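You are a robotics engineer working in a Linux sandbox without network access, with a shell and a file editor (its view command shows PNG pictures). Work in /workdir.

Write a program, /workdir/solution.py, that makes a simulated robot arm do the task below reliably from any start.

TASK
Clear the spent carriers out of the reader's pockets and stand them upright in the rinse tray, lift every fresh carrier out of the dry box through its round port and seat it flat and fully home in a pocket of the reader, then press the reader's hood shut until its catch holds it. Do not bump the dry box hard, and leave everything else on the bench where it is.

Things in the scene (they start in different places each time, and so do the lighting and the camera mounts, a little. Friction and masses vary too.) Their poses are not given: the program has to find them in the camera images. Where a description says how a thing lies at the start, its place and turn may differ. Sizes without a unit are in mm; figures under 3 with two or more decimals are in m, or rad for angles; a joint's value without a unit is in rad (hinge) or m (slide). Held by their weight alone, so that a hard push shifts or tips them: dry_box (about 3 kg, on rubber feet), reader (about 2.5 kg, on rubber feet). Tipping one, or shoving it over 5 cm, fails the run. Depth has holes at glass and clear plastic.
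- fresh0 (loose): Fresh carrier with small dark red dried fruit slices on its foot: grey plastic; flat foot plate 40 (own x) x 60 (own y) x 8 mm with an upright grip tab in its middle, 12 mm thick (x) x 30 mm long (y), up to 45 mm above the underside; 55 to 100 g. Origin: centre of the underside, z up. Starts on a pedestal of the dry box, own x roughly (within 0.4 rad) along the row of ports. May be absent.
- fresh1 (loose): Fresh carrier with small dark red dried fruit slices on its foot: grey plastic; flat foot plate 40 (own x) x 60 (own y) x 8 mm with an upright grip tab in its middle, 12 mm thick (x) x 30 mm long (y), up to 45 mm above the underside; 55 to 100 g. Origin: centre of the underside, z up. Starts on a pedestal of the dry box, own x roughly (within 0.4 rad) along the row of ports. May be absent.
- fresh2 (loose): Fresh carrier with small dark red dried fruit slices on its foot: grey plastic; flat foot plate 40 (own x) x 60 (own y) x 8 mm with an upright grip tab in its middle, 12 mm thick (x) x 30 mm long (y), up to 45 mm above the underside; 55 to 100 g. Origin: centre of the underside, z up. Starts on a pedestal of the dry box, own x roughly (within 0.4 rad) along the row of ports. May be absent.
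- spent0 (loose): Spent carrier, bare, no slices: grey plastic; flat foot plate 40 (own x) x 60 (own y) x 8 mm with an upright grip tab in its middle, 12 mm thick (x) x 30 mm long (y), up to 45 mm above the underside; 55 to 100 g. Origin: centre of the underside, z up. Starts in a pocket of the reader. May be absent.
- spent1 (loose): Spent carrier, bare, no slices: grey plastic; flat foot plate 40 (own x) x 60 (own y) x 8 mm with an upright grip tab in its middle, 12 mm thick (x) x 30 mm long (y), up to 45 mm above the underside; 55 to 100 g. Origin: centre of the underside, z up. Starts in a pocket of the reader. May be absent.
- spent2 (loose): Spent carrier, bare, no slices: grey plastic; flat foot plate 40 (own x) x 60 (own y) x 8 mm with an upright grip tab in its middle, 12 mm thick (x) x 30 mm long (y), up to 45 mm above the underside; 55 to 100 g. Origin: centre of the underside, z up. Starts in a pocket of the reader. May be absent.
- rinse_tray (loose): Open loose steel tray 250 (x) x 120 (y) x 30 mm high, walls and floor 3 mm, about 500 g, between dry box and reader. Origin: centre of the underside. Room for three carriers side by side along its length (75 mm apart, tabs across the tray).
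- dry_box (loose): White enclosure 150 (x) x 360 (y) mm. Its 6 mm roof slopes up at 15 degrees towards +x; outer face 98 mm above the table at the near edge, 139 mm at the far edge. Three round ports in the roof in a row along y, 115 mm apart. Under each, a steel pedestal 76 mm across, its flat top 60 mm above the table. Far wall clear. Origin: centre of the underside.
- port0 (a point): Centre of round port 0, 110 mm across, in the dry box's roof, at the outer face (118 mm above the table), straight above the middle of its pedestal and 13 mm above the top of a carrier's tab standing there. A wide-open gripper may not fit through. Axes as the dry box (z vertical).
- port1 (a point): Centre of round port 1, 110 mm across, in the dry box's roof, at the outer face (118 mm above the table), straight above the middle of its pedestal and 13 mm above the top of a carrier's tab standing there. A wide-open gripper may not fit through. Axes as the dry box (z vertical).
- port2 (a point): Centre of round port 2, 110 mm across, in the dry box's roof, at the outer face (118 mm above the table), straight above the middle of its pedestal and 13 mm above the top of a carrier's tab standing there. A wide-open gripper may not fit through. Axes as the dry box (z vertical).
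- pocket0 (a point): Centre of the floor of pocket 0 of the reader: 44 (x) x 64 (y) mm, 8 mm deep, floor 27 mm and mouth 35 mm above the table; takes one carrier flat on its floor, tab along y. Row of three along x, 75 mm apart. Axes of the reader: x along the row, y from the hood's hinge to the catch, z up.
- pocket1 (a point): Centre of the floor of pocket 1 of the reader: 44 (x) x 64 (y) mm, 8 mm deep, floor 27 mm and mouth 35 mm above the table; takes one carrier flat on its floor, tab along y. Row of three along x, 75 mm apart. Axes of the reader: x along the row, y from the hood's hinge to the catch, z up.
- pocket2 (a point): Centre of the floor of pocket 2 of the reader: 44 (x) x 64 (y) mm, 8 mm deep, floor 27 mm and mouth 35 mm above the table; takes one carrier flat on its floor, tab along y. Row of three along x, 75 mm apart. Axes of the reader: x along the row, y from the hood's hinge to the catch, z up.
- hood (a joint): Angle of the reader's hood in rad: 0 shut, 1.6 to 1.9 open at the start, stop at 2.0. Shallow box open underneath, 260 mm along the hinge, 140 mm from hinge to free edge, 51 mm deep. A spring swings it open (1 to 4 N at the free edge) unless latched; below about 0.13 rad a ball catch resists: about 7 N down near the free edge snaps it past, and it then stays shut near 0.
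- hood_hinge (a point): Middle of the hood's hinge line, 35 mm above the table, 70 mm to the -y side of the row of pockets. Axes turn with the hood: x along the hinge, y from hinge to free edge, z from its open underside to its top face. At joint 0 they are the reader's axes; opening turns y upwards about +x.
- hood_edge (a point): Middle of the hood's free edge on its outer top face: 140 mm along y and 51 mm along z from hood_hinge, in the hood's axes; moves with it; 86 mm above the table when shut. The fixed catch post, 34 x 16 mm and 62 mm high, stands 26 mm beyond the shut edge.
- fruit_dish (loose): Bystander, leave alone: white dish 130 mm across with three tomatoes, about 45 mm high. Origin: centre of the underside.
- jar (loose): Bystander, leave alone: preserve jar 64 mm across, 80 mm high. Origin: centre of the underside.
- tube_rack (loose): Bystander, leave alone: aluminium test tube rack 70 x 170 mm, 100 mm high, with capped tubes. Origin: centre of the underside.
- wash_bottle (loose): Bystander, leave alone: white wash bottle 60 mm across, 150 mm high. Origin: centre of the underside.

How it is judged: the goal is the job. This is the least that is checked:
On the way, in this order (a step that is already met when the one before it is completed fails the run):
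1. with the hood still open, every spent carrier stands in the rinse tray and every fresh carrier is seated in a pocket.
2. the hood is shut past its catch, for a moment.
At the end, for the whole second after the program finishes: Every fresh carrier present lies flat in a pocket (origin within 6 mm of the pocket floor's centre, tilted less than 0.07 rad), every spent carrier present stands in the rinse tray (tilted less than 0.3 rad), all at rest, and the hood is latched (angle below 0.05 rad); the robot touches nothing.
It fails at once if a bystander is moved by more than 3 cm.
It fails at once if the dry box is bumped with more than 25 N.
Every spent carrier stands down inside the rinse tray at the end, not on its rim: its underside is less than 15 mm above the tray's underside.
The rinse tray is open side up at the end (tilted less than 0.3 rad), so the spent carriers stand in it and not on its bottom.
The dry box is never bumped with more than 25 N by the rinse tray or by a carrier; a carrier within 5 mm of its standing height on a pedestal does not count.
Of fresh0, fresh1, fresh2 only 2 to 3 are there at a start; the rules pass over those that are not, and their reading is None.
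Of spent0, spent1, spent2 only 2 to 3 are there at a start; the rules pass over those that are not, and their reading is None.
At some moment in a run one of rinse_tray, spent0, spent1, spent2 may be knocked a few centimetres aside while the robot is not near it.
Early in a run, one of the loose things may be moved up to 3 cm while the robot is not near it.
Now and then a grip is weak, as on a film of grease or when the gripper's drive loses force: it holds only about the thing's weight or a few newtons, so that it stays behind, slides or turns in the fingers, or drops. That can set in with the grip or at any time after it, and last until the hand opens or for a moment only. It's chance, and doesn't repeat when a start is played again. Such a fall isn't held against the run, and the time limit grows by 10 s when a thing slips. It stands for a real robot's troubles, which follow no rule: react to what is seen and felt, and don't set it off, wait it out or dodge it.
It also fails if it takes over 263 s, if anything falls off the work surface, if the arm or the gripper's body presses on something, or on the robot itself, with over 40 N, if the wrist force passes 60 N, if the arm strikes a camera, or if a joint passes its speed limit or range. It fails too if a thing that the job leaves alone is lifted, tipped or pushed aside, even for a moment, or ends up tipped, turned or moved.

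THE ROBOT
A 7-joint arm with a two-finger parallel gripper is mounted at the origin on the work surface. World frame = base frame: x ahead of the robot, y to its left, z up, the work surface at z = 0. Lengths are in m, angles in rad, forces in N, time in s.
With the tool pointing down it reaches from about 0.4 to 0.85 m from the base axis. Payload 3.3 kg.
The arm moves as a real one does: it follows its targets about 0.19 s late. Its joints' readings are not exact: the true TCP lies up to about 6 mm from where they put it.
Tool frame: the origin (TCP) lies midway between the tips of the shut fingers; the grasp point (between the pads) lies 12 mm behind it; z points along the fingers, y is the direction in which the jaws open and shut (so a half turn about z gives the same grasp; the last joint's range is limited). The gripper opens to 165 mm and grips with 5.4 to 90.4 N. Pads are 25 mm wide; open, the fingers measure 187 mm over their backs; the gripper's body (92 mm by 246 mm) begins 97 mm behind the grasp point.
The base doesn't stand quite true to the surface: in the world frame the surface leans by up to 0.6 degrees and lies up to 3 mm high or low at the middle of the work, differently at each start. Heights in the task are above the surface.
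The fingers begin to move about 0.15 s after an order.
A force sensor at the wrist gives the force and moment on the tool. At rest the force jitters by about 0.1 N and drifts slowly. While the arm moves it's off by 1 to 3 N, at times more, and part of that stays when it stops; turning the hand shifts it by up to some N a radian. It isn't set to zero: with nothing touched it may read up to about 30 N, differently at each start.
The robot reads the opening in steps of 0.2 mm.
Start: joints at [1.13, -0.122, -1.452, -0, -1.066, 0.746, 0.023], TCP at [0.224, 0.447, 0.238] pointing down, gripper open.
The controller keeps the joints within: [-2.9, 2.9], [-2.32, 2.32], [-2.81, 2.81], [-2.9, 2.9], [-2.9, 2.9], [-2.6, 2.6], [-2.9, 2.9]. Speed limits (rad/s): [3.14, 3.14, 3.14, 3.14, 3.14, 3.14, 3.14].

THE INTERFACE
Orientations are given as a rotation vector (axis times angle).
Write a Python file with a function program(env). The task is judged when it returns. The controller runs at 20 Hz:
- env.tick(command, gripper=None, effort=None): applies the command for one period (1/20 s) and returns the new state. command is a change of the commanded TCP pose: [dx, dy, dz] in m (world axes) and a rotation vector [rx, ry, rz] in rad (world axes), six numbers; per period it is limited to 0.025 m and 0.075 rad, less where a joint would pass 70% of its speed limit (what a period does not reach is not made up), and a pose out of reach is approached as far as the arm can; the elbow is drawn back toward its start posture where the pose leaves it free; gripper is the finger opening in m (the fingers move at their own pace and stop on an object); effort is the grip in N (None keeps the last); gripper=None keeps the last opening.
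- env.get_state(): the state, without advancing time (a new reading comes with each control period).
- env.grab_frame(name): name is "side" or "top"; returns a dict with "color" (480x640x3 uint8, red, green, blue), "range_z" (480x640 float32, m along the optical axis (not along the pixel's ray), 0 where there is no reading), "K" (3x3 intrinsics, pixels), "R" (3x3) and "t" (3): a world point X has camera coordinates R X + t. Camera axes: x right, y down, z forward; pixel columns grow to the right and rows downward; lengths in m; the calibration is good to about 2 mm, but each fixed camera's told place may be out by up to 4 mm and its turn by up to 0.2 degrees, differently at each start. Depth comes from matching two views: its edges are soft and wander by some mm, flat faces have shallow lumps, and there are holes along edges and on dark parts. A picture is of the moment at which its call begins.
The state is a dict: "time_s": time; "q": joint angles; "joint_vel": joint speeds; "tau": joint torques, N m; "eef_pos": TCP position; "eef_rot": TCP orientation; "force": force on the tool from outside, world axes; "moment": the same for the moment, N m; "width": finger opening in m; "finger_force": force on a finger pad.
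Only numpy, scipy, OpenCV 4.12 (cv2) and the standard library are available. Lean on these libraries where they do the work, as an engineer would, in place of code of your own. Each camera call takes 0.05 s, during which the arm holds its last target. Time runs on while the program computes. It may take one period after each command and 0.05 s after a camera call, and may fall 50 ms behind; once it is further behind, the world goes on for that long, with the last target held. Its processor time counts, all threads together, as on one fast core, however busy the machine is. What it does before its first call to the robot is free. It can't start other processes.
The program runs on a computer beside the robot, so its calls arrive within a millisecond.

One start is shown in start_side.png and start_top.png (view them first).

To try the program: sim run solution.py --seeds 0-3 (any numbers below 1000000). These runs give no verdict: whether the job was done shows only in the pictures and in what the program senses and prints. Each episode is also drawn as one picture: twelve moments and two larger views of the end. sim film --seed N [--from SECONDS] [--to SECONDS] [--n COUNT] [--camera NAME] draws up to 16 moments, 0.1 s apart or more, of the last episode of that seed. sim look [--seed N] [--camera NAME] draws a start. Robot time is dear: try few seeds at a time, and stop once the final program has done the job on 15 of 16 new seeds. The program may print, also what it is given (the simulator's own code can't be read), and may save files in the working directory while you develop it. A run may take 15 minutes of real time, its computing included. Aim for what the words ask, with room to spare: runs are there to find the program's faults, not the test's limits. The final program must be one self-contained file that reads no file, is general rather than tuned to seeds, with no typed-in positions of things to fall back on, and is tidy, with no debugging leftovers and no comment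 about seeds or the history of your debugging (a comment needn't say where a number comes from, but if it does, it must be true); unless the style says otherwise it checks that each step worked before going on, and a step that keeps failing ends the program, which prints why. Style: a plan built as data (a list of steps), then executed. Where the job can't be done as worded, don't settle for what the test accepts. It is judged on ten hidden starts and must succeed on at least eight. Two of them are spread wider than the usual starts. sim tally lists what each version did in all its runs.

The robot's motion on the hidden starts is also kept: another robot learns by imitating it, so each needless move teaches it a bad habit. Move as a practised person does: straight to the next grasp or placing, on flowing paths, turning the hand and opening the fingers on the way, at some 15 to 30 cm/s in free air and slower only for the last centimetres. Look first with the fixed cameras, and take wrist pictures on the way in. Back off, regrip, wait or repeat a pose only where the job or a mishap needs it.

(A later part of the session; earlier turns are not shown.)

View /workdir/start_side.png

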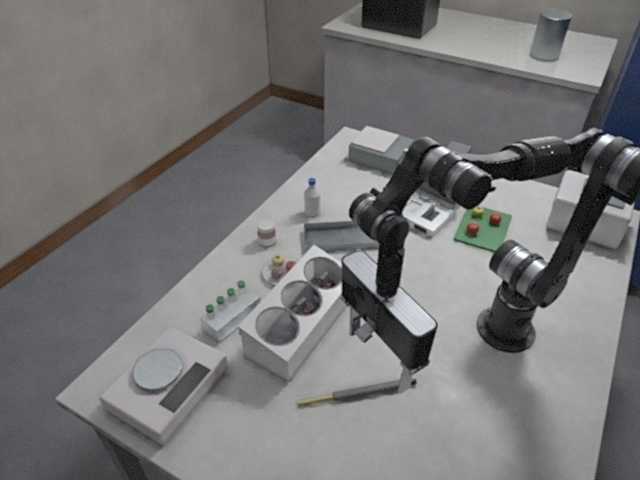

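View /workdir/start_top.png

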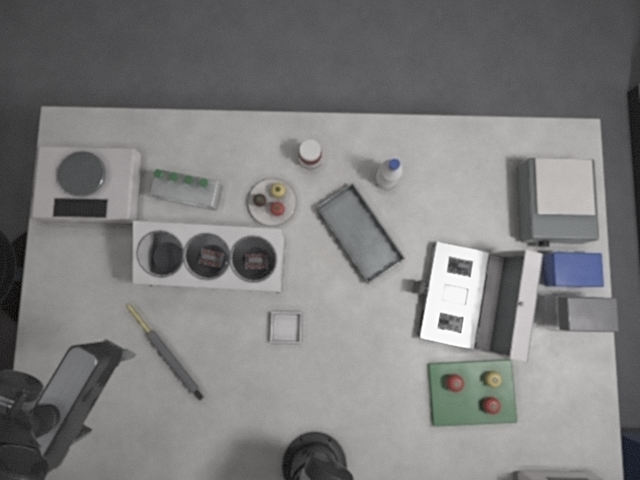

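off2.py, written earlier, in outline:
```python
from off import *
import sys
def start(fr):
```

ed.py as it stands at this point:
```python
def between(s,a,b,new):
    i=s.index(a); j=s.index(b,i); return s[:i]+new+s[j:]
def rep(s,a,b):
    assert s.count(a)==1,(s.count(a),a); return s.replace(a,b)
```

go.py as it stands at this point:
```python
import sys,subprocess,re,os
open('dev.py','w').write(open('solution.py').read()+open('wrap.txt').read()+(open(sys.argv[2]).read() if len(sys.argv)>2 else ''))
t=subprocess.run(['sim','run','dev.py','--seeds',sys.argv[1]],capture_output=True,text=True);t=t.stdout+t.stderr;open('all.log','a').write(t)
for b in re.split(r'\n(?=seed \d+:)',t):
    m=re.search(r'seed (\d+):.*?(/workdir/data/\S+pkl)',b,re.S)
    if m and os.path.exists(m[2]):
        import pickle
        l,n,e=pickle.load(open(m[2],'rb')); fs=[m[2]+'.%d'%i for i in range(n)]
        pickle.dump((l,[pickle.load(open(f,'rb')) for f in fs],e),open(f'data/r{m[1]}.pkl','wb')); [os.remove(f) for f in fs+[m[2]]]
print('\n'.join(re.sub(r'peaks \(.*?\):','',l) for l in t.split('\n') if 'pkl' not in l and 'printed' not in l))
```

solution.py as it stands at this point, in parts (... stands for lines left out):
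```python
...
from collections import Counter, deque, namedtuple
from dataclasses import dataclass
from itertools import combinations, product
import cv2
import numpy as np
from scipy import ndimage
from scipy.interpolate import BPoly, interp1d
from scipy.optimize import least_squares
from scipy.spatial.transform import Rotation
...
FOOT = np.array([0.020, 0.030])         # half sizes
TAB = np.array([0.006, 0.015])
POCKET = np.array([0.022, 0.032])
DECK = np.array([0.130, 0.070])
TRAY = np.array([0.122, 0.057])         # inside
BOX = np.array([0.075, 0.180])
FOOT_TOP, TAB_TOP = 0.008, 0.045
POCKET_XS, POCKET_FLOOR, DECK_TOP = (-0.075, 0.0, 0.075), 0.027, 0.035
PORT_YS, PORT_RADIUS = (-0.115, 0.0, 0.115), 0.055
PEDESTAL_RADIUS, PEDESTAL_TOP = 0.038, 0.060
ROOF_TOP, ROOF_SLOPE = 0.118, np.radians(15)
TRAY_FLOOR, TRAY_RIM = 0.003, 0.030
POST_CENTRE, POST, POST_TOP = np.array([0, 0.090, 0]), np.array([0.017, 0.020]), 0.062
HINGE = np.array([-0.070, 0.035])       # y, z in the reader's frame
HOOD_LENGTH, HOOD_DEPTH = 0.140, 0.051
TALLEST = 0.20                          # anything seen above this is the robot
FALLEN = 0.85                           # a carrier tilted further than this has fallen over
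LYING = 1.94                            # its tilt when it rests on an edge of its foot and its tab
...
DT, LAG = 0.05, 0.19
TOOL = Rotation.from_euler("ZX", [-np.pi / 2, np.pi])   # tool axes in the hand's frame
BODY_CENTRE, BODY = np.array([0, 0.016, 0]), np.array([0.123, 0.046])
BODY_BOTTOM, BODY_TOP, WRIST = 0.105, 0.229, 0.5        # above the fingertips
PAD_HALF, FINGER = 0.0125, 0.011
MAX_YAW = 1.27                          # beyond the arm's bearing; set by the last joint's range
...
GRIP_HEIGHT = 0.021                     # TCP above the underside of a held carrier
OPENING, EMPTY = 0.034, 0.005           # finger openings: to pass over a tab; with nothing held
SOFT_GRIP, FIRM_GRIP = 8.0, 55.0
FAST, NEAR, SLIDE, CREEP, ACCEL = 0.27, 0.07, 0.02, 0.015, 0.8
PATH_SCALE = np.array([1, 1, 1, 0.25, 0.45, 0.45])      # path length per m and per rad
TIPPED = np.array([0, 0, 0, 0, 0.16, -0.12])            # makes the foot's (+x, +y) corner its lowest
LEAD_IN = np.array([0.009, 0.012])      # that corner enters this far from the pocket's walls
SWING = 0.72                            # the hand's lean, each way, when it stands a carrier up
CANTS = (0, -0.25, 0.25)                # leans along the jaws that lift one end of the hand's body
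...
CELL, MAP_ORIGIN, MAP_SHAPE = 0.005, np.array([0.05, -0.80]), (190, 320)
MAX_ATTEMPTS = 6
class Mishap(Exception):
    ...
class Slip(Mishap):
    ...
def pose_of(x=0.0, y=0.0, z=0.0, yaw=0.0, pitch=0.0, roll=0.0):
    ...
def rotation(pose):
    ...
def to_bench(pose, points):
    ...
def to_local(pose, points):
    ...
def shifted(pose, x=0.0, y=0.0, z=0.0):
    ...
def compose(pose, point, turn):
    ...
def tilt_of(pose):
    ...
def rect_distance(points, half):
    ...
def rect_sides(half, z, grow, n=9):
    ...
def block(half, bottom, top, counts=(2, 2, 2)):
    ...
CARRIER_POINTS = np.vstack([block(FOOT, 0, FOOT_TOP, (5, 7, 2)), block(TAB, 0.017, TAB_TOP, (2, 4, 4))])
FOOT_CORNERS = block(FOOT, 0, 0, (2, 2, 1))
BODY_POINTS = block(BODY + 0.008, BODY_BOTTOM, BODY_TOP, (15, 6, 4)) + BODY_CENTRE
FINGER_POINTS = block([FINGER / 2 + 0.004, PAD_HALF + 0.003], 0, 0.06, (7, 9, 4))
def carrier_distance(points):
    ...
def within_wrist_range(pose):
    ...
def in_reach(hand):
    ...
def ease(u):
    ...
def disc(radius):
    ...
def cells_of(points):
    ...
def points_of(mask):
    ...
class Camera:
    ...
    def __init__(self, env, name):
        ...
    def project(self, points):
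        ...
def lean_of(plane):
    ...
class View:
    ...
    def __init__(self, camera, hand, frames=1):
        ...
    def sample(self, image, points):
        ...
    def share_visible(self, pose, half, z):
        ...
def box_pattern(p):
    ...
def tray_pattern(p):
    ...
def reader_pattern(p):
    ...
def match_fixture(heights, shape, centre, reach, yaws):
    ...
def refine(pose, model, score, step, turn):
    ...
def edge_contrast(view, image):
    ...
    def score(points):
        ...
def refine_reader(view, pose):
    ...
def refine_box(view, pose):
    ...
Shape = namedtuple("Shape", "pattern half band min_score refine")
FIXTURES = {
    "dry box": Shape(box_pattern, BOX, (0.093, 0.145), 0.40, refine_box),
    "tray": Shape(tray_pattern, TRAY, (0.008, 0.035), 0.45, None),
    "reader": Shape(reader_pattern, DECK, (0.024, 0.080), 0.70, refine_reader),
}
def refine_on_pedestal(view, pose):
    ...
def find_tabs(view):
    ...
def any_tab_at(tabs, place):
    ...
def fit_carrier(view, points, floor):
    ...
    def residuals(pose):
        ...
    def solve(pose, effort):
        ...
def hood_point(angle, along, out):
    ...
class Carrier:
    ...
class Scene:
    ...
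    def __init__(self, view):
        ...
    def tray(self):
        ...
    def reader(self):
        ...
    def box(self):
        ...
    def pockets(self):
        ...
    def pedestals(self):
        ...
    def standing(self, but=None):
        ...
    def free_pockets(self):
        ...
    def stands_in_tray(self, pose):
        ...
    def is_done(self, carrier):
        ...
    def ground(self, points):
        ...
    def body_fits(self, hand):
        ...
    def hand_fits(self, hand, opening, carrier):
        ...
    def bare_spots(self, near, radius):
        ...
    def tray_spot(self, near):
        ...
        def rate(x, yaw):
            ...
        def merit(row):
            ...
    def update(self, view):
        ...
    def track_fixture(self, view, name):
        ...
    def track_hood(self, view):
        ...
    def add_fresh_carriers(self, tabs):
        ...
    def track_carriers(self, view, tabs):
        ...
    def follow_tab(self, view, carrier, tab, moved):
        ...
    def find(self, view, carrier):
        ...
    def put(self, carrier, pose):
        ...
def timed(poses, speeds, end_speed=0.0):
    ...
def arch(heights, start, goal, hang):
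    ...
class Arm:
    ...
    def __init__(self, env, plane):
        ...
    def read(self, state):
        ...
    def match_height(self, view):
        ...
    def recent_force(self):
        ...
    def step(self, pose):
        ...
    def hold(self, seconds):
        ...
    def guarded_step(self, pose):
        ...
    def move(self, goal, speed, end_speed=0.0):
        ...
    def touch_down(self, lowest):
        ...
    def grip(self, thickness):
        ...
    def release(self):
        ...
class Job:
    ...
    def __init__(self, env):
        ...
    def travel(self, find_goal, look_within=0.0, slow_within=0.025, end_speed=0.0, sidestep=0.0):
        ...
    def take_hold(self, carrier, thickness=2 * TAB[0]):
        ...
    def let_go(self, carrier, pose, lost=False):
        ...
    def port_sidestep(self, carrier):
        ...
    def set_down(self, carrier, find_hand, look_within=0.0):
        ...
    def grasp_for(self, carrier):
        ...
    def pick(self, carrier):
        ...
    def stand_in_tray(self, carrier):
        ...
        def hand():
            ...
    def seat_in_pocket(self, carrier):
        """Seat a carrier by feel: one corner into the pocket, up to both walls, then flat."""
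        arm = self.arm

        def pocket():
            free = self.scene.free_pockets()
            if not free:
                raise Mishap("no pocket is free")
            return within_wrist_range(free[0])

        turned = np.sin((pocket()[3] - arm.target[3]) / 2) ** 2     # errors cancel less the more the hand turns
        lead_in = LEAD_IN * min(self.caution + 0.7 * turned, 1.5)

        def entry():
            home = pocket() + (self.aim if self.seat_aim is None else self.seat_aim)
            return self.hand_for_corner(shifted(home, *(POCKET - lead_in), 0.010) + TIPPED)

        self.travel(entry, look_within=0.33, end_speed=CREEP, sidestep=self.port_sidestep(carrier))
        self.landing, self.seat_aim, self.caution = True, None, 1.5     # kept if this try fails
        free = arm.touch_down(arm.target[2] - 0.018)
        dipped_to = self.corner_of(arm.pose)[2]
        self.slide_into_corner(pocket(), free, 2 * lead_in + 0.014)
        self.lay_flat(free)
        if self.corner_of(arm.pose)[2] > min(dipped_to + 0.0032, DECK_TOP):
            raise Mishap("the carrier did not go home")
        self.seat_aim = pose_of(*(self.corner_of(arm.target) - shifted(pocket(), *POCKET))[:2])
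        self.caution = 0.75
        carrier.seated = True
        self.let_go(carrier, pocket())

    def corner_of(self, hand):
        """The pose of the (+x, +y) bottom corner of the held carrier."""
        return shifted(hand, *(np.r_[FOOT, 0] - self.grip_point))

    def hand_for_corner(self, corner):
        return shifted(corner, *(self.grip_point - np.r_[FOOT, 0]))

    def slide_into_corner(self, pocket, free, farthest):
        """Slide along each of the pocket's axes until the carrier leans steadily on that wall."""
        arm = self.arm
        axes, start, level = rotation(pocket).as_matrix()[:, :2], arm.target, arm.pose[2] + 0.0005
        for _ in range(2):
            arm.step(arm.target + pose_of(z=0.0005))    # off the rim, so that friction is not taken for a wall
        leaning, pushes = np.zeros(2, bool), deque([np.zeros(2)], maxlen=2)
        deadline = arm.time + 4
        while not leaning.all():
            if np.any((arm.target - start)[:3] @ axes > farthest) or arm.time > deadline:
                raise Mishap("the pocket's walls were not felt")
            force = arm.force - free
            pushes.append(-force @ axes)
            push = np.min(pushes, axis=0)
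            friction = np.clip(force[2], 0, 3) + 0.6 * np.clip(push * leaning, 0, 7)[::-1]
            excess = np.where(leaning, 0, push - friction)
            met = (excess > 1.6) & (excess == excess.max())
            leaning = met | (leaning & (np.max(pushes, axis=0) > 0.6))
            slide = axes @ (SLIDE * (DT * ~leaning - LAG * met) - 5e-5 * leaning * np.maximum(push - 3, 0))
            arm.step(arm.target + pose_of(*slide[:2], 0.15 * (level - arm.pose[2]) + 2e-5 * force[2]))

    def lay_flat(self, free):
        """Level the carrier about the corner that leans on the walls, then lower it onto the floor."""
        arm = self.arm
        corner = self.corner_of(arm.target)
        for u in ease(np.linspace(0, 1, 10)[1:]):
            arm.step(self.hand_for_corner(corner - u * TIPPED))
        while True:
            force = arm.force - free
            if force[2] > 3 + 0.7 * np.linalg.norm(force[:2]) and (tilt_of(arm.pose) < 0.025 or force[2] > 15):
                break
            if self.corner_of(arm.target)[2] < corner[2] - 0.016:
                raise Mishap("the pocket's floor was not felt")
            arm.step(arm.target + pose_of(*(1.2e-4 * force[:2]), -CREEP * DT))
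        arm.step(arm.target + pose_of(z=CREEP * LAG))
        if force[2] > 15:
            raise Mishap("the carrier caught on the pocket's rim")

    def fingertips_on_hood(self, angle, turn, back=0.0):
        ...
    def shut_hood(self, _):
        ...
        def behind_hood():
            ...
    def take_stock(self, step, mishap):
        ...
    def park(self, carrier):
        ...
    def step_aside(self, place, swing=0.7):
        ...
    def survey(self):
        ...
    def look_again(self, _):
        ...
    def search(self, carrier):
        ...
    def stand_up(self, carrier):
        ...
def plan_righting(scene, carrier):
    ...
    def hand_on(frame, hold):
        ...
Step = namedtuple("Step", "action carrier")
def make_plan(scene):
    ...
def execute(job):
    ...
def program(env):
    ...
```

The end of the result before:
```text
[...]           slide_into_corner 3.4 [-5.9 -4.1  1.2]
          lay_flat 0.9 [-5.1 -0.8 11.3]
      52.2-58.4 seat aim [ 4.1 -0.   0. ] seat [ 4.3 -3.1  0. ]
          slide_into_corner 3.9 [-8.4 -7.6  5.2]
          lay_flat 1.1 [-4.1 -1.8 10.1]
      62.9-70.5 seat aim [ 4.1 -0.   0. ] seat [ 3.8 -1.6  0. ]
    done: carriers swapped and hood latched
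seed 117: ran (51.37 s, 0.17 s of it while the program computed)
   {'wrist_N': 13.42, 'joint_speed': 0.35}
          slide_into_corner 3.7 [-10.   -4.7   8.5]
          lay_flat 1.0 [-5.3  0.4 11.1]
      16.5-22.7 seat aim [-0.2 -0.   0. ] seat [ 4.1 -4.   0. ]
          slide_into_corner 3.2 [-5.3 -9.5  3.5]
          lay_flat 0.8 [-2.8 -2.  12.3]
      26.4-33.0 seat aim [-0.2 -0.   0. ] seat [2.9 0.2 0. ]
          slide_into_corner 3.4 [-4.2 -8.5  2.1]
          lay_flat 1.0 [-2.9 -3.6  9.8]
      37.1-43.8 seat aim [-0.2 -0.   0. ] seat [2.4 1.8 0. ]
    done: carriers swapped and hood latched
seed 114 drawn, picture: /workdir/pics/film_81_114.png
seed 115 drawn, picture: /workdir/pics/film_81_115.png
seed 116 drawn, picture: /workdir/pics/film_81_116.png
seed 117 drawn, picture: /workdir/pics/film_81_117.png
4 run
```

```bash
cd /workdir; cat > tr2.py <<'E'
from off2 import *
np.set_printoptions(precision=1,floatmode='fixed')
for a in sys.argv[1:]:
    s,k=map(int,a.split(','));log,fr,ev=pickle.load(open(f'data/r{s}.pkl','rb'));j=start(fr);t0=[t for t,n in ev if n=='slide_into_corner'][k];t1=[t for t,n in ev if n=='lay_flat'][k];print(a,t0,t1);f0=None
    for st,g,e,p in log:
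        if t0-.4<st['time_s']<t1+1.1:
            j.arm.target=p;j.arm.read(st)
            if f0 is None:f0=j.arm.force;pk=min(j.scene.pockets(),key=lambda q:np.linalg.norm((q-p)[:2])).copy();pk[3]=p[3]
            if st['time_s']>t0+.3: print('%.2f'%st['time_s'],(S.to_local(pk,j.corner_of(p)[:3])-[.022,.032,0])*1e3,(S.to_local(pk,j.corner_of(j.arm.pose)[:3])-[.022,.032,0])*1e3,S.rotation(pk).inv().apply(j.arm.force-f0),((j.arm.pose-pk)[3:]*1e3).astype(int))
E
python3 tr2.py 112,0 114,0 115,1
```

```text
112,0 34.05 35.3
34.35 [-10.2 -14.0   5.0] [-14.7 -18.4   3.6] [ 0.3 -0.3  3.6] [   0  161 -118]
34.40 [ -9.2 -13.0   5.1] [-14.7 -18.4   3.8] [-0.6 -0.1  1.3] [   0  162 -118]
34.45 [ -8.2 -12.0   5.2] [-14.3 -18.2   4.0] [-0.5 -0.0 -0.6] [   2  162 -118]
34.50 [ -7.2 -11.0   5.1] [-12.6 -17.2   4.3] [-0.3 -0.8 -0.4] [   3  161 -118]
34.55 [ -6.2 -10.0   5.1] [-10.6 -15.0   4.6] [-0.0 -0.2 -0.6] [   2  159 -116]
34.60 [-5.2 -9.0  5.0] [ -9.2 -13.0   5.0] [ 0.1 -0.1 -0.5] [   1  159 -116]
34.65 [-4.2 -8.0  4.9] [ -7.9 -11.0   5.5] [-0.5 -0.4 -0.4] [   0  159 -116]
34.70 [-3.2 -7.0  4.7] [-6.8 -9.3  5.9] [ 0.2  0.3 -0.4] [  -1  160 -115]
34.75 [-2.2 -6.0  4.4] [-6.0 -8.3  6.3] [-0.5 -0.4 -0.7] [  -1  160 -115]
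34.80 [-1.2 -5.0  4.0] [-5.1 -7.4  6.3] [-0.3 -0.0 -0.4] [   0  160 -114]
34.85 [-0.2 -4.0  3.7] [-4.0 -6.5  6.1] [-0.3  0.1 -0.5] [   0  160 -115]
34.90 [ 0.8 -3.0  3.4] [-3.0 -5.8  5.9] [-0.2  0.1 -0.4] [   0  160 -115]
34.95 [ 1.8 -2.0  3.1] [-2.0 -5.0  5.6] [-0.1 -0.2 -0.4] [   0  160 -115]
35.00 [ 2.8 -1.0  2.9] [-1.6 -4.6  5.4] [-1.1 -0.2 -0.1] [   0  161 -116]
35.05 [3.8 0.0 2.7] [-1.6 -4.6  5.3] [-1.4 -0.3  0.4] [   3  163 -117]
35.10 [4.8 1.0 2.5] [-1.7 -4.3  5.1] [-1.4 -0.0  0.2] [   4  164 -116]
35.15 [5.8 2.0 2.3] [-1.6 -3.8  5.0] [-2.8 -2.8  0.6] [   4  165 -116]
35.20 [6.8 3.0 2.2] [-1.4 -2.6  4.9] [-6.1 -3.2 -0.4] [   3  167 -116]
35.25 [ 7.8 -0.8  2.1] [-1.3 -2.3  4.9] [-7.8 -4.9  0.4] [   3  169 -117]
35.30 [ 3.8 -0.8  1.9] [-1.1 -1.9  5.1] [-9.1 -4.8 -0.1] [   3  170 -117]
35.35 [ 3.8 -0.8  1.9] [-0.9 -1.7  5.1] [-7.4 -2.6 -0.1] [   3  171 -116]
35.40 [ 3.8 -0.8  1.9] [-0.9 -1.8  5.0] [-6.7 -2.3  0.6] [   3  171 -115]
35.45 [ 3.8 -0.8  1.9] [-0.9 -1.8  5.0] [-6.1 -2.3  4.1] [   2  168 -113]
35.50 [ 3.8 -0.8  1.9] [-1.0 -1.7  4.8] [-5.7 -2.4  3.6] [   1  161 -107]
35.55 [ 3.8 -0.8  1.9] [-1.0 -1.5  4.6] [-5.5 -1.9  3.2] [  0 149 -98]
35.60 [ 3.8 -0.8  1.9] [-1.0 -1.3  4.4] [-5.0 -1.0  2.4] [  1 133 -85]
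35.65 [ 3.8 -0.8  1.9] [-1.0 -1.1  4.3] [-5.2 -0.9  6.0] [  1 113 -70]
35.70 [ 3.8 -0.8  1.9] [-1.0 -1.2  4.8] [-3.3 -0.7 10.9] [  2  91 -55]
35.75 [ 3.8 -0.8  1.9] [-0.9 -1.3  5.5] [-2.2 -0.4 14.9] [  2  70 -39]
35.80 [ 3.8 -0.8  4.8] [-0.9 -1.4  6.3] [-2.4 -0.1 17.7] [  3  51 -25]
35.85 [ 3.8 -0.8  6.0] [-0.9 -1.4  7.0] [-1.4 -0.5 16.9] [  4  37 -15]
35.90 [ 3.8 -0.8  8.6] [-0.9 -1.5  7.7] [-1.6 -0.8 12.8] [ 4 27 -7]
35.95 [ 3.8 -0.8 13.2] [-0.7 -1.6  8.2] [-2.7 -0.3  6.5] [ 3 21 -2]
36.00 [ 3.8 -0.8 18.2] [ 0.0 -1.7  8.8] [-2.8  1.0 -0.6] [ 1 16  0]
36.05 [ 3.8 -0.8 24.6] [ 3.6 -2.6 10.0] [-0.2  0.6 -1.9] [0 6 0]
36.10 [ 3.8 -0.8 32.9] [ 6.8 -3.5 12.4] [ 1.7 -0.5 -1.5] [ 0 -3 -2]
36.15 [ 3.8 -0.8 43.1] [ 7.1 -3.3 16.1] [-0.1  0.5 -2.3] [ 0 -5 -2]
36.20 [ 3.8 -0.8 55.3] [ 6.6 -2.9 21.9] [-0.2  0.0 -2.4] [ 0 -5 -1]
36.25 [ 3.8 -0.8 68.5] [ 6.0 -2.4 29.6] [-0.1  0.4 -2.1] [ 0 -5  0]
36.30 [ 3.8 -0.8 80.7] [ 5.3 -2.0 39.3] [ 0.7  0.0 -1.3] [ 0 -4  0]
36.35 [ 3.8 -0.8 91.0] [ 4.5 -1.5 50.4] [ 0.4  0.0 -0.5] [ 0 -2  1]
114,0 26.6417 27.8417
26.99 [-3.0 -7.2  4.3] [ -7.6 -11.3   3.6] [-0.9 -0.9  1.5] [   0  162 -117]
27.04 [-2.0 -6.2  4.3] [ -6.8 -10.5   3.7] [-0.2 -0.1  0.4] [   0  162 -117]
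27.09 [-1.0 -5.2  4.3] [-5.8 -9.7  4.0] [-0.2  0.1 -0.0] [   0  162 -118]
27.14 [-0.0 -4.2  4.3] [-4.6 -8.7  4.3] [ 0.2 -0.1 -0.0] [  -3  161 -118]
27.19 [ 1.0 -3.2  4.2] [-3.4 -7.5  4.6] [-0.1 -0.3 -0.3] [  -2  161 -118]
27.24 [ 2.0 -2.2  4.0] [-2.2 -6.2  4.9] [ 0.1 -0.1 -0.3] [  -2  161 -117]
27.29 [ 3.0 -1.2  3.8] [-1.0 -5.0  5.1] [0.0 0.1 0.1] [  -1  160 -117]
27.34 [ 4.0 -0.2  3.6] [ 0.2 -3.8  5.2] [ 0.0  0.2 -0.3] [  -1  160 -117]
27.39 [5.0 0.8 3.3] [ 0.9 -2.7  5.2] [-1.0 -1.1  0.0] [   0  161 -117]
27.44 [6.0 1.8 3.1] [ 0.9 -2.6  5.2] [-1.9 -3.9  0.7] [  -1  163 -118]
27.49 [7.0 2.8 2.9] [ 0.9 -2.6  5.2] [-2.1 -3.9  0.2] [  -2  165 -120]
27.54 [ 8.0 -1.0  2.6] [ 0.9 -2.5  5.2] [-2.9 -5.9  1.4] [  -1  168 -122]
27.59 [ 9.0 -1.1  2.4] [ 0.9 -2.4  5.1] [-4.5 -6.4  3.2] [   1  170 -122]
27.64 [10.0 -1.2  2.2] [ 1.0 -2.4  5.0] [-5.5 -6.3  4.8] [   0  172 -122]
27.69 [11.0 -1.4  2.1] [ 1.0 -2.5  5.0] [-6.6 -5.4  5.9] [   1  174 -121]
27.74 [12.0 -1.5  1.9] [ 1.1 -2.5  4.9] [-7.6 -4.2  7.0] [   1  176 -121]
27.79 [13.0 -1.6  1.8] [ 1.1 -2.6  4.9] [-8.4 -3.7  8.2] [   2  178 -121]
27.84 [ 8.9 -1.6  1.7] [ 1.1 -2.6  4.9] [-9.4 -3.2  9.5] [   2  180 -121]
27.89 [ 8.9 -1.6  1.7] [ 1.2 -2.6  4.8] [-9.4 -2.9  9.7] [   2  181 -121]
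27.94 [ 8.9 -1.6  1.7] [ 1.1 -2.6  4.8] [-9.2 -3.1  9.1] [   2  181 -120]
27.99 [ 8.9 -1.6  1.7] [ 1.1 -2.6  4.8] [-8.6 -3.1  9.7] [   2  179 -118]
28.04 [ 8.9 -1.6  1.7] [ 1.1 -2.6  4.8] [-8.2 -3.4 10.2] [   3  171 -113]
28.09 [ 8.9 -1.6  1.7] [ 1.1 -2.6  4.6] [-8.6 -3.5  9.8] [   3  159 -104]
28.14 [ 8.9 -1.6  1.7] [ 1.1 -2.6  4.3] [-8.2 -3.6  8.8] [  4 142 -91]
28.19 [ 8.9 -1.6  1.7] [ 1.2 -2.6  4.0] [-8.4 -3.8  7.9] [  5 122 -75]
28.24 [ 8.9 -1.6  1.7] [ 1.2 -2.6  3.7] [-7.9 -3.5  7.6] [  5 100 -59]
28.29 [ 8.9 -1.6  1.7] [ 1.3 -2.6  3.6] [-7.8 -3.5  7.2] [  6  79 -42]
28.34 [ 8.0 -2.0  1.0] [ 1.4 -2.6  3.4] [-7.5 -3.7  6.2] [  5  60 -28]
28.39 [ 7.1 -2.5  0.2] [ 1.5 -2.6  3.3] [-7.2 -3.3  6.0] [  5  45 -18]
28.44 [ 6.2 -2.9 -0.5] [ 1.5 -2.7  3.2] [-7.3 -2.9  6.9] [  5  34 -11]
28.49 [ 5.4 -3.3 -1.3] [ 1.5 -2.7  2.9] [-7.0 -2.4  6.6] [ 5 27 -6]
28.54 [ 4.5 -3.6 -2.0] [ 1.5 -2.7  2.4] [-6.0 -2.3  6.4] [ 5 22 -3]
28.59 [ 3.8 -3.9 -2.8] [ 1.5 -2.7  1.8] [-5.8 -2.1  8.1] [ 5 18 -1]
28.64 [ 3.8 -3.9  0.1] [ 1.5 -2.8  1.8] [-6.2 -1.5 11.1] [ 5 15  0]
28.69 [ 3.8 -3.9  0.1] [ 1.5 -2.8  1.8] [-5.3 -1.4  9.1] [ 5 13  0]
28.74 [ 3.8 -3.9  0.1] [ 1.5 -2.7  1.9] [-4.4 -1.7  6.0] [ 5 11  1]
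28.79 [ 3.8 -3.9  0.1] [ 1.5 -2.7  1.9] [-4.1 -1.5  4.9] [ 5 10  1]
28.84 [ 3.8 -3.9  0.1] [ 3.9 -1.6  1.9] [-0.5  0.4  1.0] [4 4 4]
28.89 [ 3.8 -3.9  0.1] [ 7.1 -1.0  2.0] [ 2.4 -0.0  0.9] [ 4 -3  3]
115,1 38.2 39.7
38.55 [ 5.7 -9.1  0.5] [  2.6 -12.6   0.6] [ 0.3 -0.0 -0.1] [  -2  160 -115]
38.60 [ 6.7 -8.1  0.5] [  3.5 -11.9   1.2] [ 0.5 -0.1 -0.3] [  -2  160 -116]
38.65 [ 7.7 -7.1  0.5] [  4.6 -11.0   1.7] [ 0.3 -0.3 -0.2] [  -2  160 -116]
38.70 [ 8.7 -6.1  0.3] [  5.6 -10.0   2.2] [ 0.4 -0.3  0.5] [  -2  160 -116]
38.75 [ 9.7 -5.1  0.2] [ 5.7 -8.7  2.6] [-1.2 -0.6  0.7] [   0  162 -115]
38.80 [10.7 -4.1 -0.1] [ 5.8 -7.3  2.9] [-1.6 -0.5  0.6] [   0  165 -114]
38.85 [11.7 -3.1 -0.4] [ 6.0 -6.1  3.0] [-3.4 -1.6  1.5] [   0  166 -113]
38.90 [12.7 -2.1 -0.7] [ 6.1 -4.9  2.9] [-5.3 -1.8  2.6] [  -1  168 -113]
38.95 [13.7 -1.1 -0.9] [ 6.1 -4.5  2.8] [-6.1 -2.0  2.9] [  -2  170 -114]
39.00 [ 9.8 -0.1 -1.2] [ 6.2 -4.4  2.8] [-7.3 -3.7  4.0] [  -2  172 -115]
39.05 [ 9.6  0.9 -1.4] [ 6.3 -4.3  2.8] [-7.8 -4.9  2.7] [  -3  172 -116]
39.10 [ 9.4  1.9 -1.6] [ 6.2 -4.1  2.7] [-7.3 -5.9  2.7] [  -4  173 -117]
39.15 [ 9.2  2.9 -1.9] [ 6.2 -3.5  2.6] [-6.5 -4.8  2.8] [  -4  172 -117]
39.20 [ 9.0  3.9 -2.1] [ 6.1 -2.7  2.3] [-6.0 -4.1  2.2] [  -4  172 -118]
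39.25 [ 8.8  4.9 -2.3] [ 6.0 -1.8  1.9] [-5.9 -3.6  2.0] [  -4  172 -118]
39.30 [ 8.6  5.9 -2.5] [ 5.9 -0.9  1.6] [-5.4 -3.9  2.1] [  -4  171 -118]
39.35 [ 8.5  6.9 -2.6] [ 5.9 -0.1  1.4] [-5.5 -4.6  2.5] [  -4  171 -118]
39.40 [ 8.4  7.9 -2.6] [5.9 0.7 1.3] [-5.6 -4.8  2.8] [  -5  170 -119]
39.45 [ 8.2  8.9 -2.7] [5.9 1.4 1.3] [-5.5 -5.3  3.1] [  -8  170 -120]
39.50 [ 8.1  9.9 -2.7] [5.9 2.3 1.3] [-5.5 -5.3  3.2] [  -8  169 -120]
39.55 [ 8.0 10.9 -2.7] [5.9 3.1 1.2] [-5.3 -5.2  3.2] [  -8  169 -120]
39.60 [ 7.8 11.9 -2.8] [5.9 3.8 1.3] [-5.8 -7.4  3.1] [  -8  169 -121]
39.65 [ 7.7 12.9 -2.8] [5.9 3.9 1.2] [-5.8 -9.3  2.3] [  -8  168 -122]
39.70 [ 7.5  8.9 -2.9] [6.0 4.0 1.3] [ -6.0 -10.4   1.8] [  -9  167 -124]
39.75 [ 7.5  8.9 -2.9] [6.0 4.0 1.3] [ -5.9 -10.2   1.8] [  -9  167 -124]
39.80 [ 7.5  8.9 -2.9] [6.0 4.0 1.3] [-5.2 -9.4  2.1] [  -8  166 -124]
39.85 [ 7.5  8.9 -2.9] [5.9 3.9 1.3] [-4.7 -8.9  3.3] [  -7  164 -122]
39.90 [ 7.5  8.9 -2.9] [5.9 4.0 1.3] [-4.7 -8.5  4.8] [  -6  157 -117]
39.95 [ 7.5  8.9 -2.9] [6.0 3.9 1.5] [-4.8 -8.2  5.8] [  -5  145 -107]
40.00 [ 7.5  8.9 -2.9] [6.0 4.0 1.6] [-5.0 -7.7  7.0] [ -2 129 -94]
40.05 [ 7.5  8.9 -2.9] [6.1 4.0 1.8] [-4.4 -8.1  8.3] [  0 109 -78]
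40.10 [ 7.5  8.9 -2.9] [6.2 3.9 2.0] [-4.8 -7.7  9.3] [  0  87 -62]
40.15 [ 7.5  8.9 -2.9] [6.2 3.8 2.2] [-4.5 -7.0 10.2] [  1  65 -46]
40.20 [ 7.0  8.0 -3.6] [6.3 3.7 2.4] [-4.5 -7.2  9.9] [  0  46 -32]
40.25 [ 6.4  7.1 -4.4] [6.3 3.5 2.6] [-5.0 -6.5 11.0] [  0  32 -22]
40.30 [ 5.8  6.3 -5.1] [6.3 3.4 2.6] [-5.4 -5.8 12.2] [  0  22 -15]
40.35 [ 5.1  5.6 -5.9] [6.2 3.3 2.7] [-5.3 -4.6 14.4] [  0  15 -10]
40.40 [ 5.1  5.6 -3.0] [6.1 3.2 2.7] [-5.3 -3.3 16.9] [ 0 11 -6]
40.45 [ 5.1  5.6 -3.0] [6.1 3.2 2.8] [-4.6 -2.8 15.4] [ 0  8 -4]
40.50 [ 5.1  5.6 -3.0] [6.0 3.2 2.9] [-4.1 -2.5 13.0] [ 0  6 -2]
40.55 [ 5.1  5.6 -3.0] [6.0 3.2 2.9] [-4.0 -2.6 12.0] [ 1  5 -2]
40.60 [ 5.1  5.6 -3.0] [8.3 4.7 2.1] [ 1.2  2.1 -0.6] [0 0 1]
40.65 [ 5.1  5.6 -3.0] [10.0  6.3  1.5] [ 0.0 -0.4  0.4] [-1 -2  1]
40.70 [ 5.1  5.6 -2.0] [10.3  8.0  0.9] [1.1 1.6 0.1] [ 2 -2  3]
40.75 [5.1 5.6 0.9] [9.6 8.2 0.4] [0.4 0.8 0.2] [ 4 -2  4]
40.80 [5.1 5.6 5.6] [8.8 7.9 0.3] [-0.3 -0.2  0.2] [ 3 -1  4]
```

```bash
cd /workdir; python3 - <<'E'
from ed import *
s=open('solution.py').read()
s=between(s,"    def slide_into_corner","    def lay_flat",'''    def slide_into_corner(self, pocket, free, farthest):
        """Slide the dipped corner up to the pocket's end wall, then its side wall, and ease off each.

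        One wall at a time, since friction along the first would feel like the second.
        """
        arm = self.arm
        axes, level = rotation(pocket).as_matrix().T[:2], arm.pose[2] + 0.0003
        arm.step(arm.target + pose_of(z=0.0005))
        arm.hold(DT)
        for i in (1, 0):
            pushes = deque([0], maxlen=2)
            for _ in range(int(farthest[i] / (SLIDE * DT))):
                arm.step(arm.target + pose_of(*(SLIDE * DT * axes[i, :2]), 0.15 * (level - arm.pose[2])))
                force = arm.force - free
                friction = np.clip(force[2], 0, 4) + max(abs(force @ axes[1 - i]) - 0.5, 0)
                pushes.append(-force @ axes[i] - friction)
                if min(pushes) > 1.4 or -force @ axes[i] > 7:
                    break
            else:
                raise Mishap("the pocket's walls were not felt")
            overrun = (arm.target - arm.pose)[:3] @ axes[i]
            arm.step(arm.target - pose_of(*((overrun + 0.0015) * axes[i])))

''')
s=rep(s,"about the corner that leans on the walls, then","about its dipped corner, then")
s=rep(s,"2 * lead_in + 0.014","2 * lead_in + 0.016")
open('solution.py','w').write(s)
E
python3 go.py 112 odd.txt; python3 go.py 114-117; python3 tr2.py 114,0
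```

```text
seed 112: ran (75.72 s, 0.27 s of it while the program computed)
   {'wrist_N': 16.39, 'joint_speed': 0.3}
    6.3 s: stand_in_tray (spent carrier from pocket 1): the carrier slipped out of the fingers
    26.9 s: seat_in_pocket (fresh carrier from port 0): the carrier slipped out of the fingers
          slide_into_corner 4.6 [ 5.9  0.1 -2.8]
          lay_flat 0.8 [-0.5 -0.3  5.5]
      28.7-38.1 seat aim [0.8 0.  0. ] seat [ 3.4 -6.7  0. ]
          slide_into_corner 4.2 [ 1.7 -0.4 -1.1]
          lay_flat 0.8 [0.  0.3 6.3]
      43.4-52.8 seat aim [0.8 0.  0. ] seat [ 3.1 -6.4  0. ]
          slide_into_corner 7.5 [ 6.5 -0.2 -2.8]
          lay_flat 4.5 [0.2 0.4 5.9]
      58.4-68.0 seat aim [0.8 0.  0. ] seat [ 2.4 -7.   0. ]
    the tray has moved
    done: carriers swapped and hood latched
seed 112 drawn, picture: /workdir/pics/film_82_112.png
1 run

seed 114: ran (57.54 s, 0.49 s of it while the program computed)
   {'wrist_N': 11.93, 'joint_speed': 0.27}
    the tray has moved
    24.8 s: seat_in_pocket (fresh carrier from port 0): the grip went weak
      24.8 park
      28.2 search
          slide_into_corner 2.9 [-7.8  1.9  4.4]
          lay_flat -0.9 [ 0.2 -0.3  3.2]
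      33.6-39.4 seat aim [ 1. -0.  0.] seat [-1.1 -3.1  0. ]
          slide_into_corner 3.4 [-8.9  1.2  7.1]
          lay_flat 1.5 [-1.8  1.4 10.1]
      43.0-50.1 seat aim [ 1. -0.  0.] seat [-1.1 -5.4  0. ]
    done: carriers swapped and hood latched
seed 115: ran (58.39 s, 0.49 s of it while the program computed)
   {'wrist_N': 10.28, 'joint_speed': 0.29}
    6.5 s: stand_in_tray (spent carrier from pocket 1): the grip went weak
    20.8 s: seat_in_pocket (fresh carrier from port 1): the grip went weak
      20.8 park
      24.8 search
          slide_into_corner 2.4 [-6.2 -2.7 -1.2]
          lay_flat 1.7 [-1.   1.   8.6]
      30.2-37.9 seat aim [3.8 0.  0. ] seat [ 3.3 -2.7  0. ]
          slide_into_corner 3.2 [-7.1 -1.5  3.4]
          lay_flat 2.3 [-2.6  0.3  8.8]
      42.7-50.8 seat aim [3.8 0.  0. ] seat [ 3.6 -2.7  0. ]
    the tray has moved
    done: carriers swapped and hood latched
seed 116: ran (64.39 s, 0.24 s of it while the program computed)
   {'wrist_N': 13.92, 'joint_speed': 0.26}
          slide_into_corner 3.2 [-7.6  4.4  6.2]
          lay_flat 2.0 [-2.6  0.2  9.9]
      25.5-32.7 seat aim [4.1 0.  0. ] seat [ 3.4 -3.3  0. ]
          slide_into_corner 2.6 [-7.9  3.9  8. ]
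          lay_flat 1.5 [-1.8  1.3  8.2]
      36.6-44.0 seat aim [4.1 0.  0. ] seat [ 3.4 -4.2  0. ]
          slide_into_corner 3.3 [-7.9  3.7  8. ]
          lay_flat 1.1 [-2.3  1.3  7.8]
      48.5-56.8 seat aim [4.1 0.  0. ] seat [ 3.4 -3.4  0. ]
    done: carriers swapped and hood latched
seed 117: ran (56.78 s, 0.28 s of it while the program computed)
   {'wrist_N': 11.51, 'joint_speed': 0.35}
    17.1 s: seat_in_pocket (fresh carrier from port 0): the grip went weak
          slide_into_corner 1.6 [-6.4 -0.9  1.2]
          lay_flat 0.2 [-1.3  1.  10. ]
      19.8-26.6 seat aim [-0.1  0.   0. ] seat [ 0.6 -3.2  0. ]
          slide_into_corner 1.7 [-7.   0.1  1.4]
          lay_flat 1.0 [-1.7  0.   7.5]
      30.3-37.5 seat aim [-0.1  0.   0. ] seat [ 0.8 -4.2  0. ]
          slide_into_corner 1.7 [-8.5  1.7  5. ]
          lay_flat 1.0 [-1.6 -0.2  7. ]
      41.6-49.2 seat aim [-0.1  0.   0. ] seat [ 1.1 -3.   0. ]
    the tray has moved
    done: carriers swapped and hood latched
seed 114 drawn, picture: /workdir/pics/film_86_114.png
seed 115 drawn, picture: /workdir/pics/film_86_115.png
seed 116 drawn, picture: /workdir/pics/film_86_116.png
seed 117 drawn, picture: /workdir/pics/film_86_117.png
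4 run

114,0 36.4417 38.2917
36.74 [-8.0 -8.0  2.3] [ -7.9 -11.5   2.6] [-0.1  0.2  7.6] [   2  160 -117]
36.79 [-8.0 -7.0  2.3] [ -7.9 -11.4   2.6] [-0.2 -1.0  7.3] [   2  160 -117]
36.84 [-8.0 -6.0  2.4] [ -7.9 -11.3   2.6] [-0.2 -2.2  7.0] [   1  160 -118]
36.89 [-8.0 -5.0  2.4] [ -7.9 -11.2   2.6] [-0.1 -3.2  6.7] [   1  160 -119]
36.94 [-8.0 -4.0  2.4] [ -7.9 -11.2   2.7] [-0.5 -3.3  6.2] [   1  160 -121]
36.99 [-8.0 -3.0  2.5] [ -7.9 -11.2   2.7] [-0.4 -3.5  5.3] [   0  160 -122]
37.04 [-8.0 -2.0  2.5] [ -7.8 -10.6   2.7] [ 0.5 -4.0  5.0] [   0  160 -123]
37.09 [-8.0 -1.0  2.5] [-7.6 -9.1  2.7] [ 1.3 -3.4  5.5] [   0  159 -123]
37.14 [-8.0 -0.0  2.5] [-7.5 -7.4  2.7] [ 1.5 -3.9  5.7] [   0  159 -122]
37.19 [-8.0  1.0  2.5] [-7.5 -5.7  2.7] [ 1.4 -3.7  5.9] [   0  159 -121]
37.24 [-8.0  2.0  2.5] [-7.6 -3.8  2.7] [ 1.9 -3.4  5.3] [   0  159 -120]
37.29 [-8.0  3.0  2.5] [-7.7 -1.8  2.7] [ 2.0 -3.4  4.7] [   0  159 -118]
37.34 [-8.0  4.0  2.5] [-7.8 -1.3  2.9] [ 1.9 -8.1  2.8] [  -4  159 -120]
37.39 [-8.0 -2.7  2.5] [-7.8 -1.2  2.9] [  1.8 -10.0   2.1] [  -4  159 -121]
37.44 [-7.0 -2.7  2.5] [-7.8 -1.3  2.9] [ 1.9 -9.0  1.6] [  -5  159 -122]
37.49 [-6.0 -2.7  2.5] [-7.8 -1.4  2.9] [ 1.8 -6.0  0.3] [  -4  159 -121]
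37.54 [-5.0 -2.7  2.4] [-7.8 -1.4  3.0] [ 0.8 -4.6 -1.1] [  -3  159 -120]
37.59 [-4.0 -2.7  2.4] [-7.8 -1.4  3.2] [ 0.1 -4.1 -1.2] [  -2  160 -119]
37.64 [-3.0 -2.7  2.4] [-7.7 -1.4  3.3] [-0.6 -4.2 -1.6] [  -1  162 -118]
37.69 [-2.0 -2.7  2.3] [-7.7 -1.4  3.3] [-1.4 -4.2 -1.4] [   0  163 -118]
37.74 [-1.0 -2.7  2.2] [-7.5 -1.3  3.4] [-1.9 -4.1 -1.2] [   2  165 -117]
37.79 [-0.0 -2.7  2.1] [-7.3 -1.3  3.5] [-2.2 -4.1 -1.0] [   2  167 -116]
37.84 [ 1.0 -2.7  2.0] [-7.0 -1.3  3.6] [-2.2 -4.0 -1.0] [   2  169 -116]
37.89 [ 2.0 -2.7  1.9] [-6.2 -1.3  3.7] [-3.8 -4.1  0.4] [   1  169 -116]
37.94 [ 3.0 -2.7  1.7] [-4.4 -1.3  3.7] [-2.9 -4.2  0.6] [   1  168 -115]
37.99 [ 4.0 -2.7  1.6] [-2.6 -1.3  3.7] [-2.8 -4.4  0.8] [   1  166 -115]
38.04 [ 5.0 -2.7  1.5] [-0.8 -1.3  3.7] [-3.0 -3.9  0.5] [   1  165 -115]
38.09 [ 6.0 -2.7  1.3] [ 0.6 -1.3  3.6] [-3.1 -3.7  1.2] [   1  164 -115]
38.14 [ 7.0 -2.7  1.2] [ 0.6 -1.4  3.4] [-5.2 -3.5  3.1] [   0  166 -115]
38.19 [ 8.0 -2.7  1.1] [ 0.6 -1.4  3.4] [-6.3 -3.5  4.0] [   0  168 -115]
38.24 [ 9.0 -2.7  1.1] [ 0.7 -1.4  3.4] [-7.6 -3.4  5.0] [   0  170 -115]
38.29 [-0.5 -2.7  1.1] [ 0.9 -0.7  3.2] [-8.0 -1.4  4.5] [   0  172 -114]
38.34 [-0.5 -2.7  1.1] [ 0.8 -0.3  2.9] [-7.7 -0.9  3.0] [   0  172 -113]
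38.39 [-0.5 -2.7  1.1] [ 0.7 -0.1  2.9] [-5.4 -0.9  2.7] [   0  170 -112]
38.44 [-0.5 -2.7  1.1] [0.7 0.1 2.9] [-3.9 -1.1  2.6] [   0  164 -110]
38.49 [-0.5 -2.7  1.1] [0.7 0.5 2.8] [-3.9 -0.9  3.0] [   1  155 -104]
38.54 [-0.5 -2.7  1.1] [0.7 1.1 2.7] [-3.5 -0.9  3.3] [  3 141 -95]
38.59 [-0.5 -2.7  1.1] [0.8 2.3 2.7] [-2.7  1.1  3.4] [  6 123 -82]
38.64 [-0.5 -2.7  1.1] [0.9 2.5 2.8] [-3.0  0.0  1.9] [  6 102 -67]
38.69 [-0.5 -2.7  1.1] [1.0 2.4 2.8] [-3.0  0.5  1.0] [  6  80 -50]
38.74 [-0.5 -2.7  1.1] [1.1 2.2 3.0] [-2.0  1.3  0.5] [  6  58 -34]
38.79 [-0.7 -2.6  0.3] [1.3 1.3 3.1] [-1.2  0.9 -0.2] [  4  38 -20]
38.84 [-0.9 -2.5 -0.4] [ 1.4 -0.6  3.2] [-1.5 -3.1  0.0] [  1  24 -12]
38.89 [-1.0 -2.9 -1.2] [ 1.4 -0.9  3.2] [-0.7 -0.2  0.5] [ 0 13 -5]
38.94 [-1.1 -2.9 -1.9] [ 1.4 -1.0  2.7] [-0.4 -0.5  0.4] [ 0  7 -1]
38.99 [-1.2 -3.0 -2.7] [ 1.4 -1.3  2.1] [ 0.1 -0.2  0.7] [0 2 0]
39.04 [-1.1 -3.1 -3.4] [ 1.1 -1.5  1.3] [0.0 0.0 0.5] [0 0 1]
39.09 [-1.1 -3.1 -4.2] [ 0.8 -1.7  0.5] [0.3 0.1 2.4] [0 0 2]
39.14 [-1.1 -3.1 -4.9] [ 0.8 -1.9  0.0] [-0.1  0.1  3.3] [ 0 -1  3]
39.19 [-1.1 -3.1 -2.1] [ 0.8 -2.0 -0.6] [0.2 0.1 3.2] [ 0 -2  3]
39.24 [-1.1 -3.1 -2.1] [ 0.8 -2.2 -1.1] [0.1 0.3 2.6] [ 0 -2  3]
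39.29 [-1.1 -3.1 -2.1] [ 0.8 -2.2 -1.2] [0.1 0.3 1.0] [ 0 -3  3]
39.34 [-1.1 -3.1 -2.1] [ 0.8 -2.3 -1.1] [ 0.1 -0.0  0.4] [ 0 -3  3]
```

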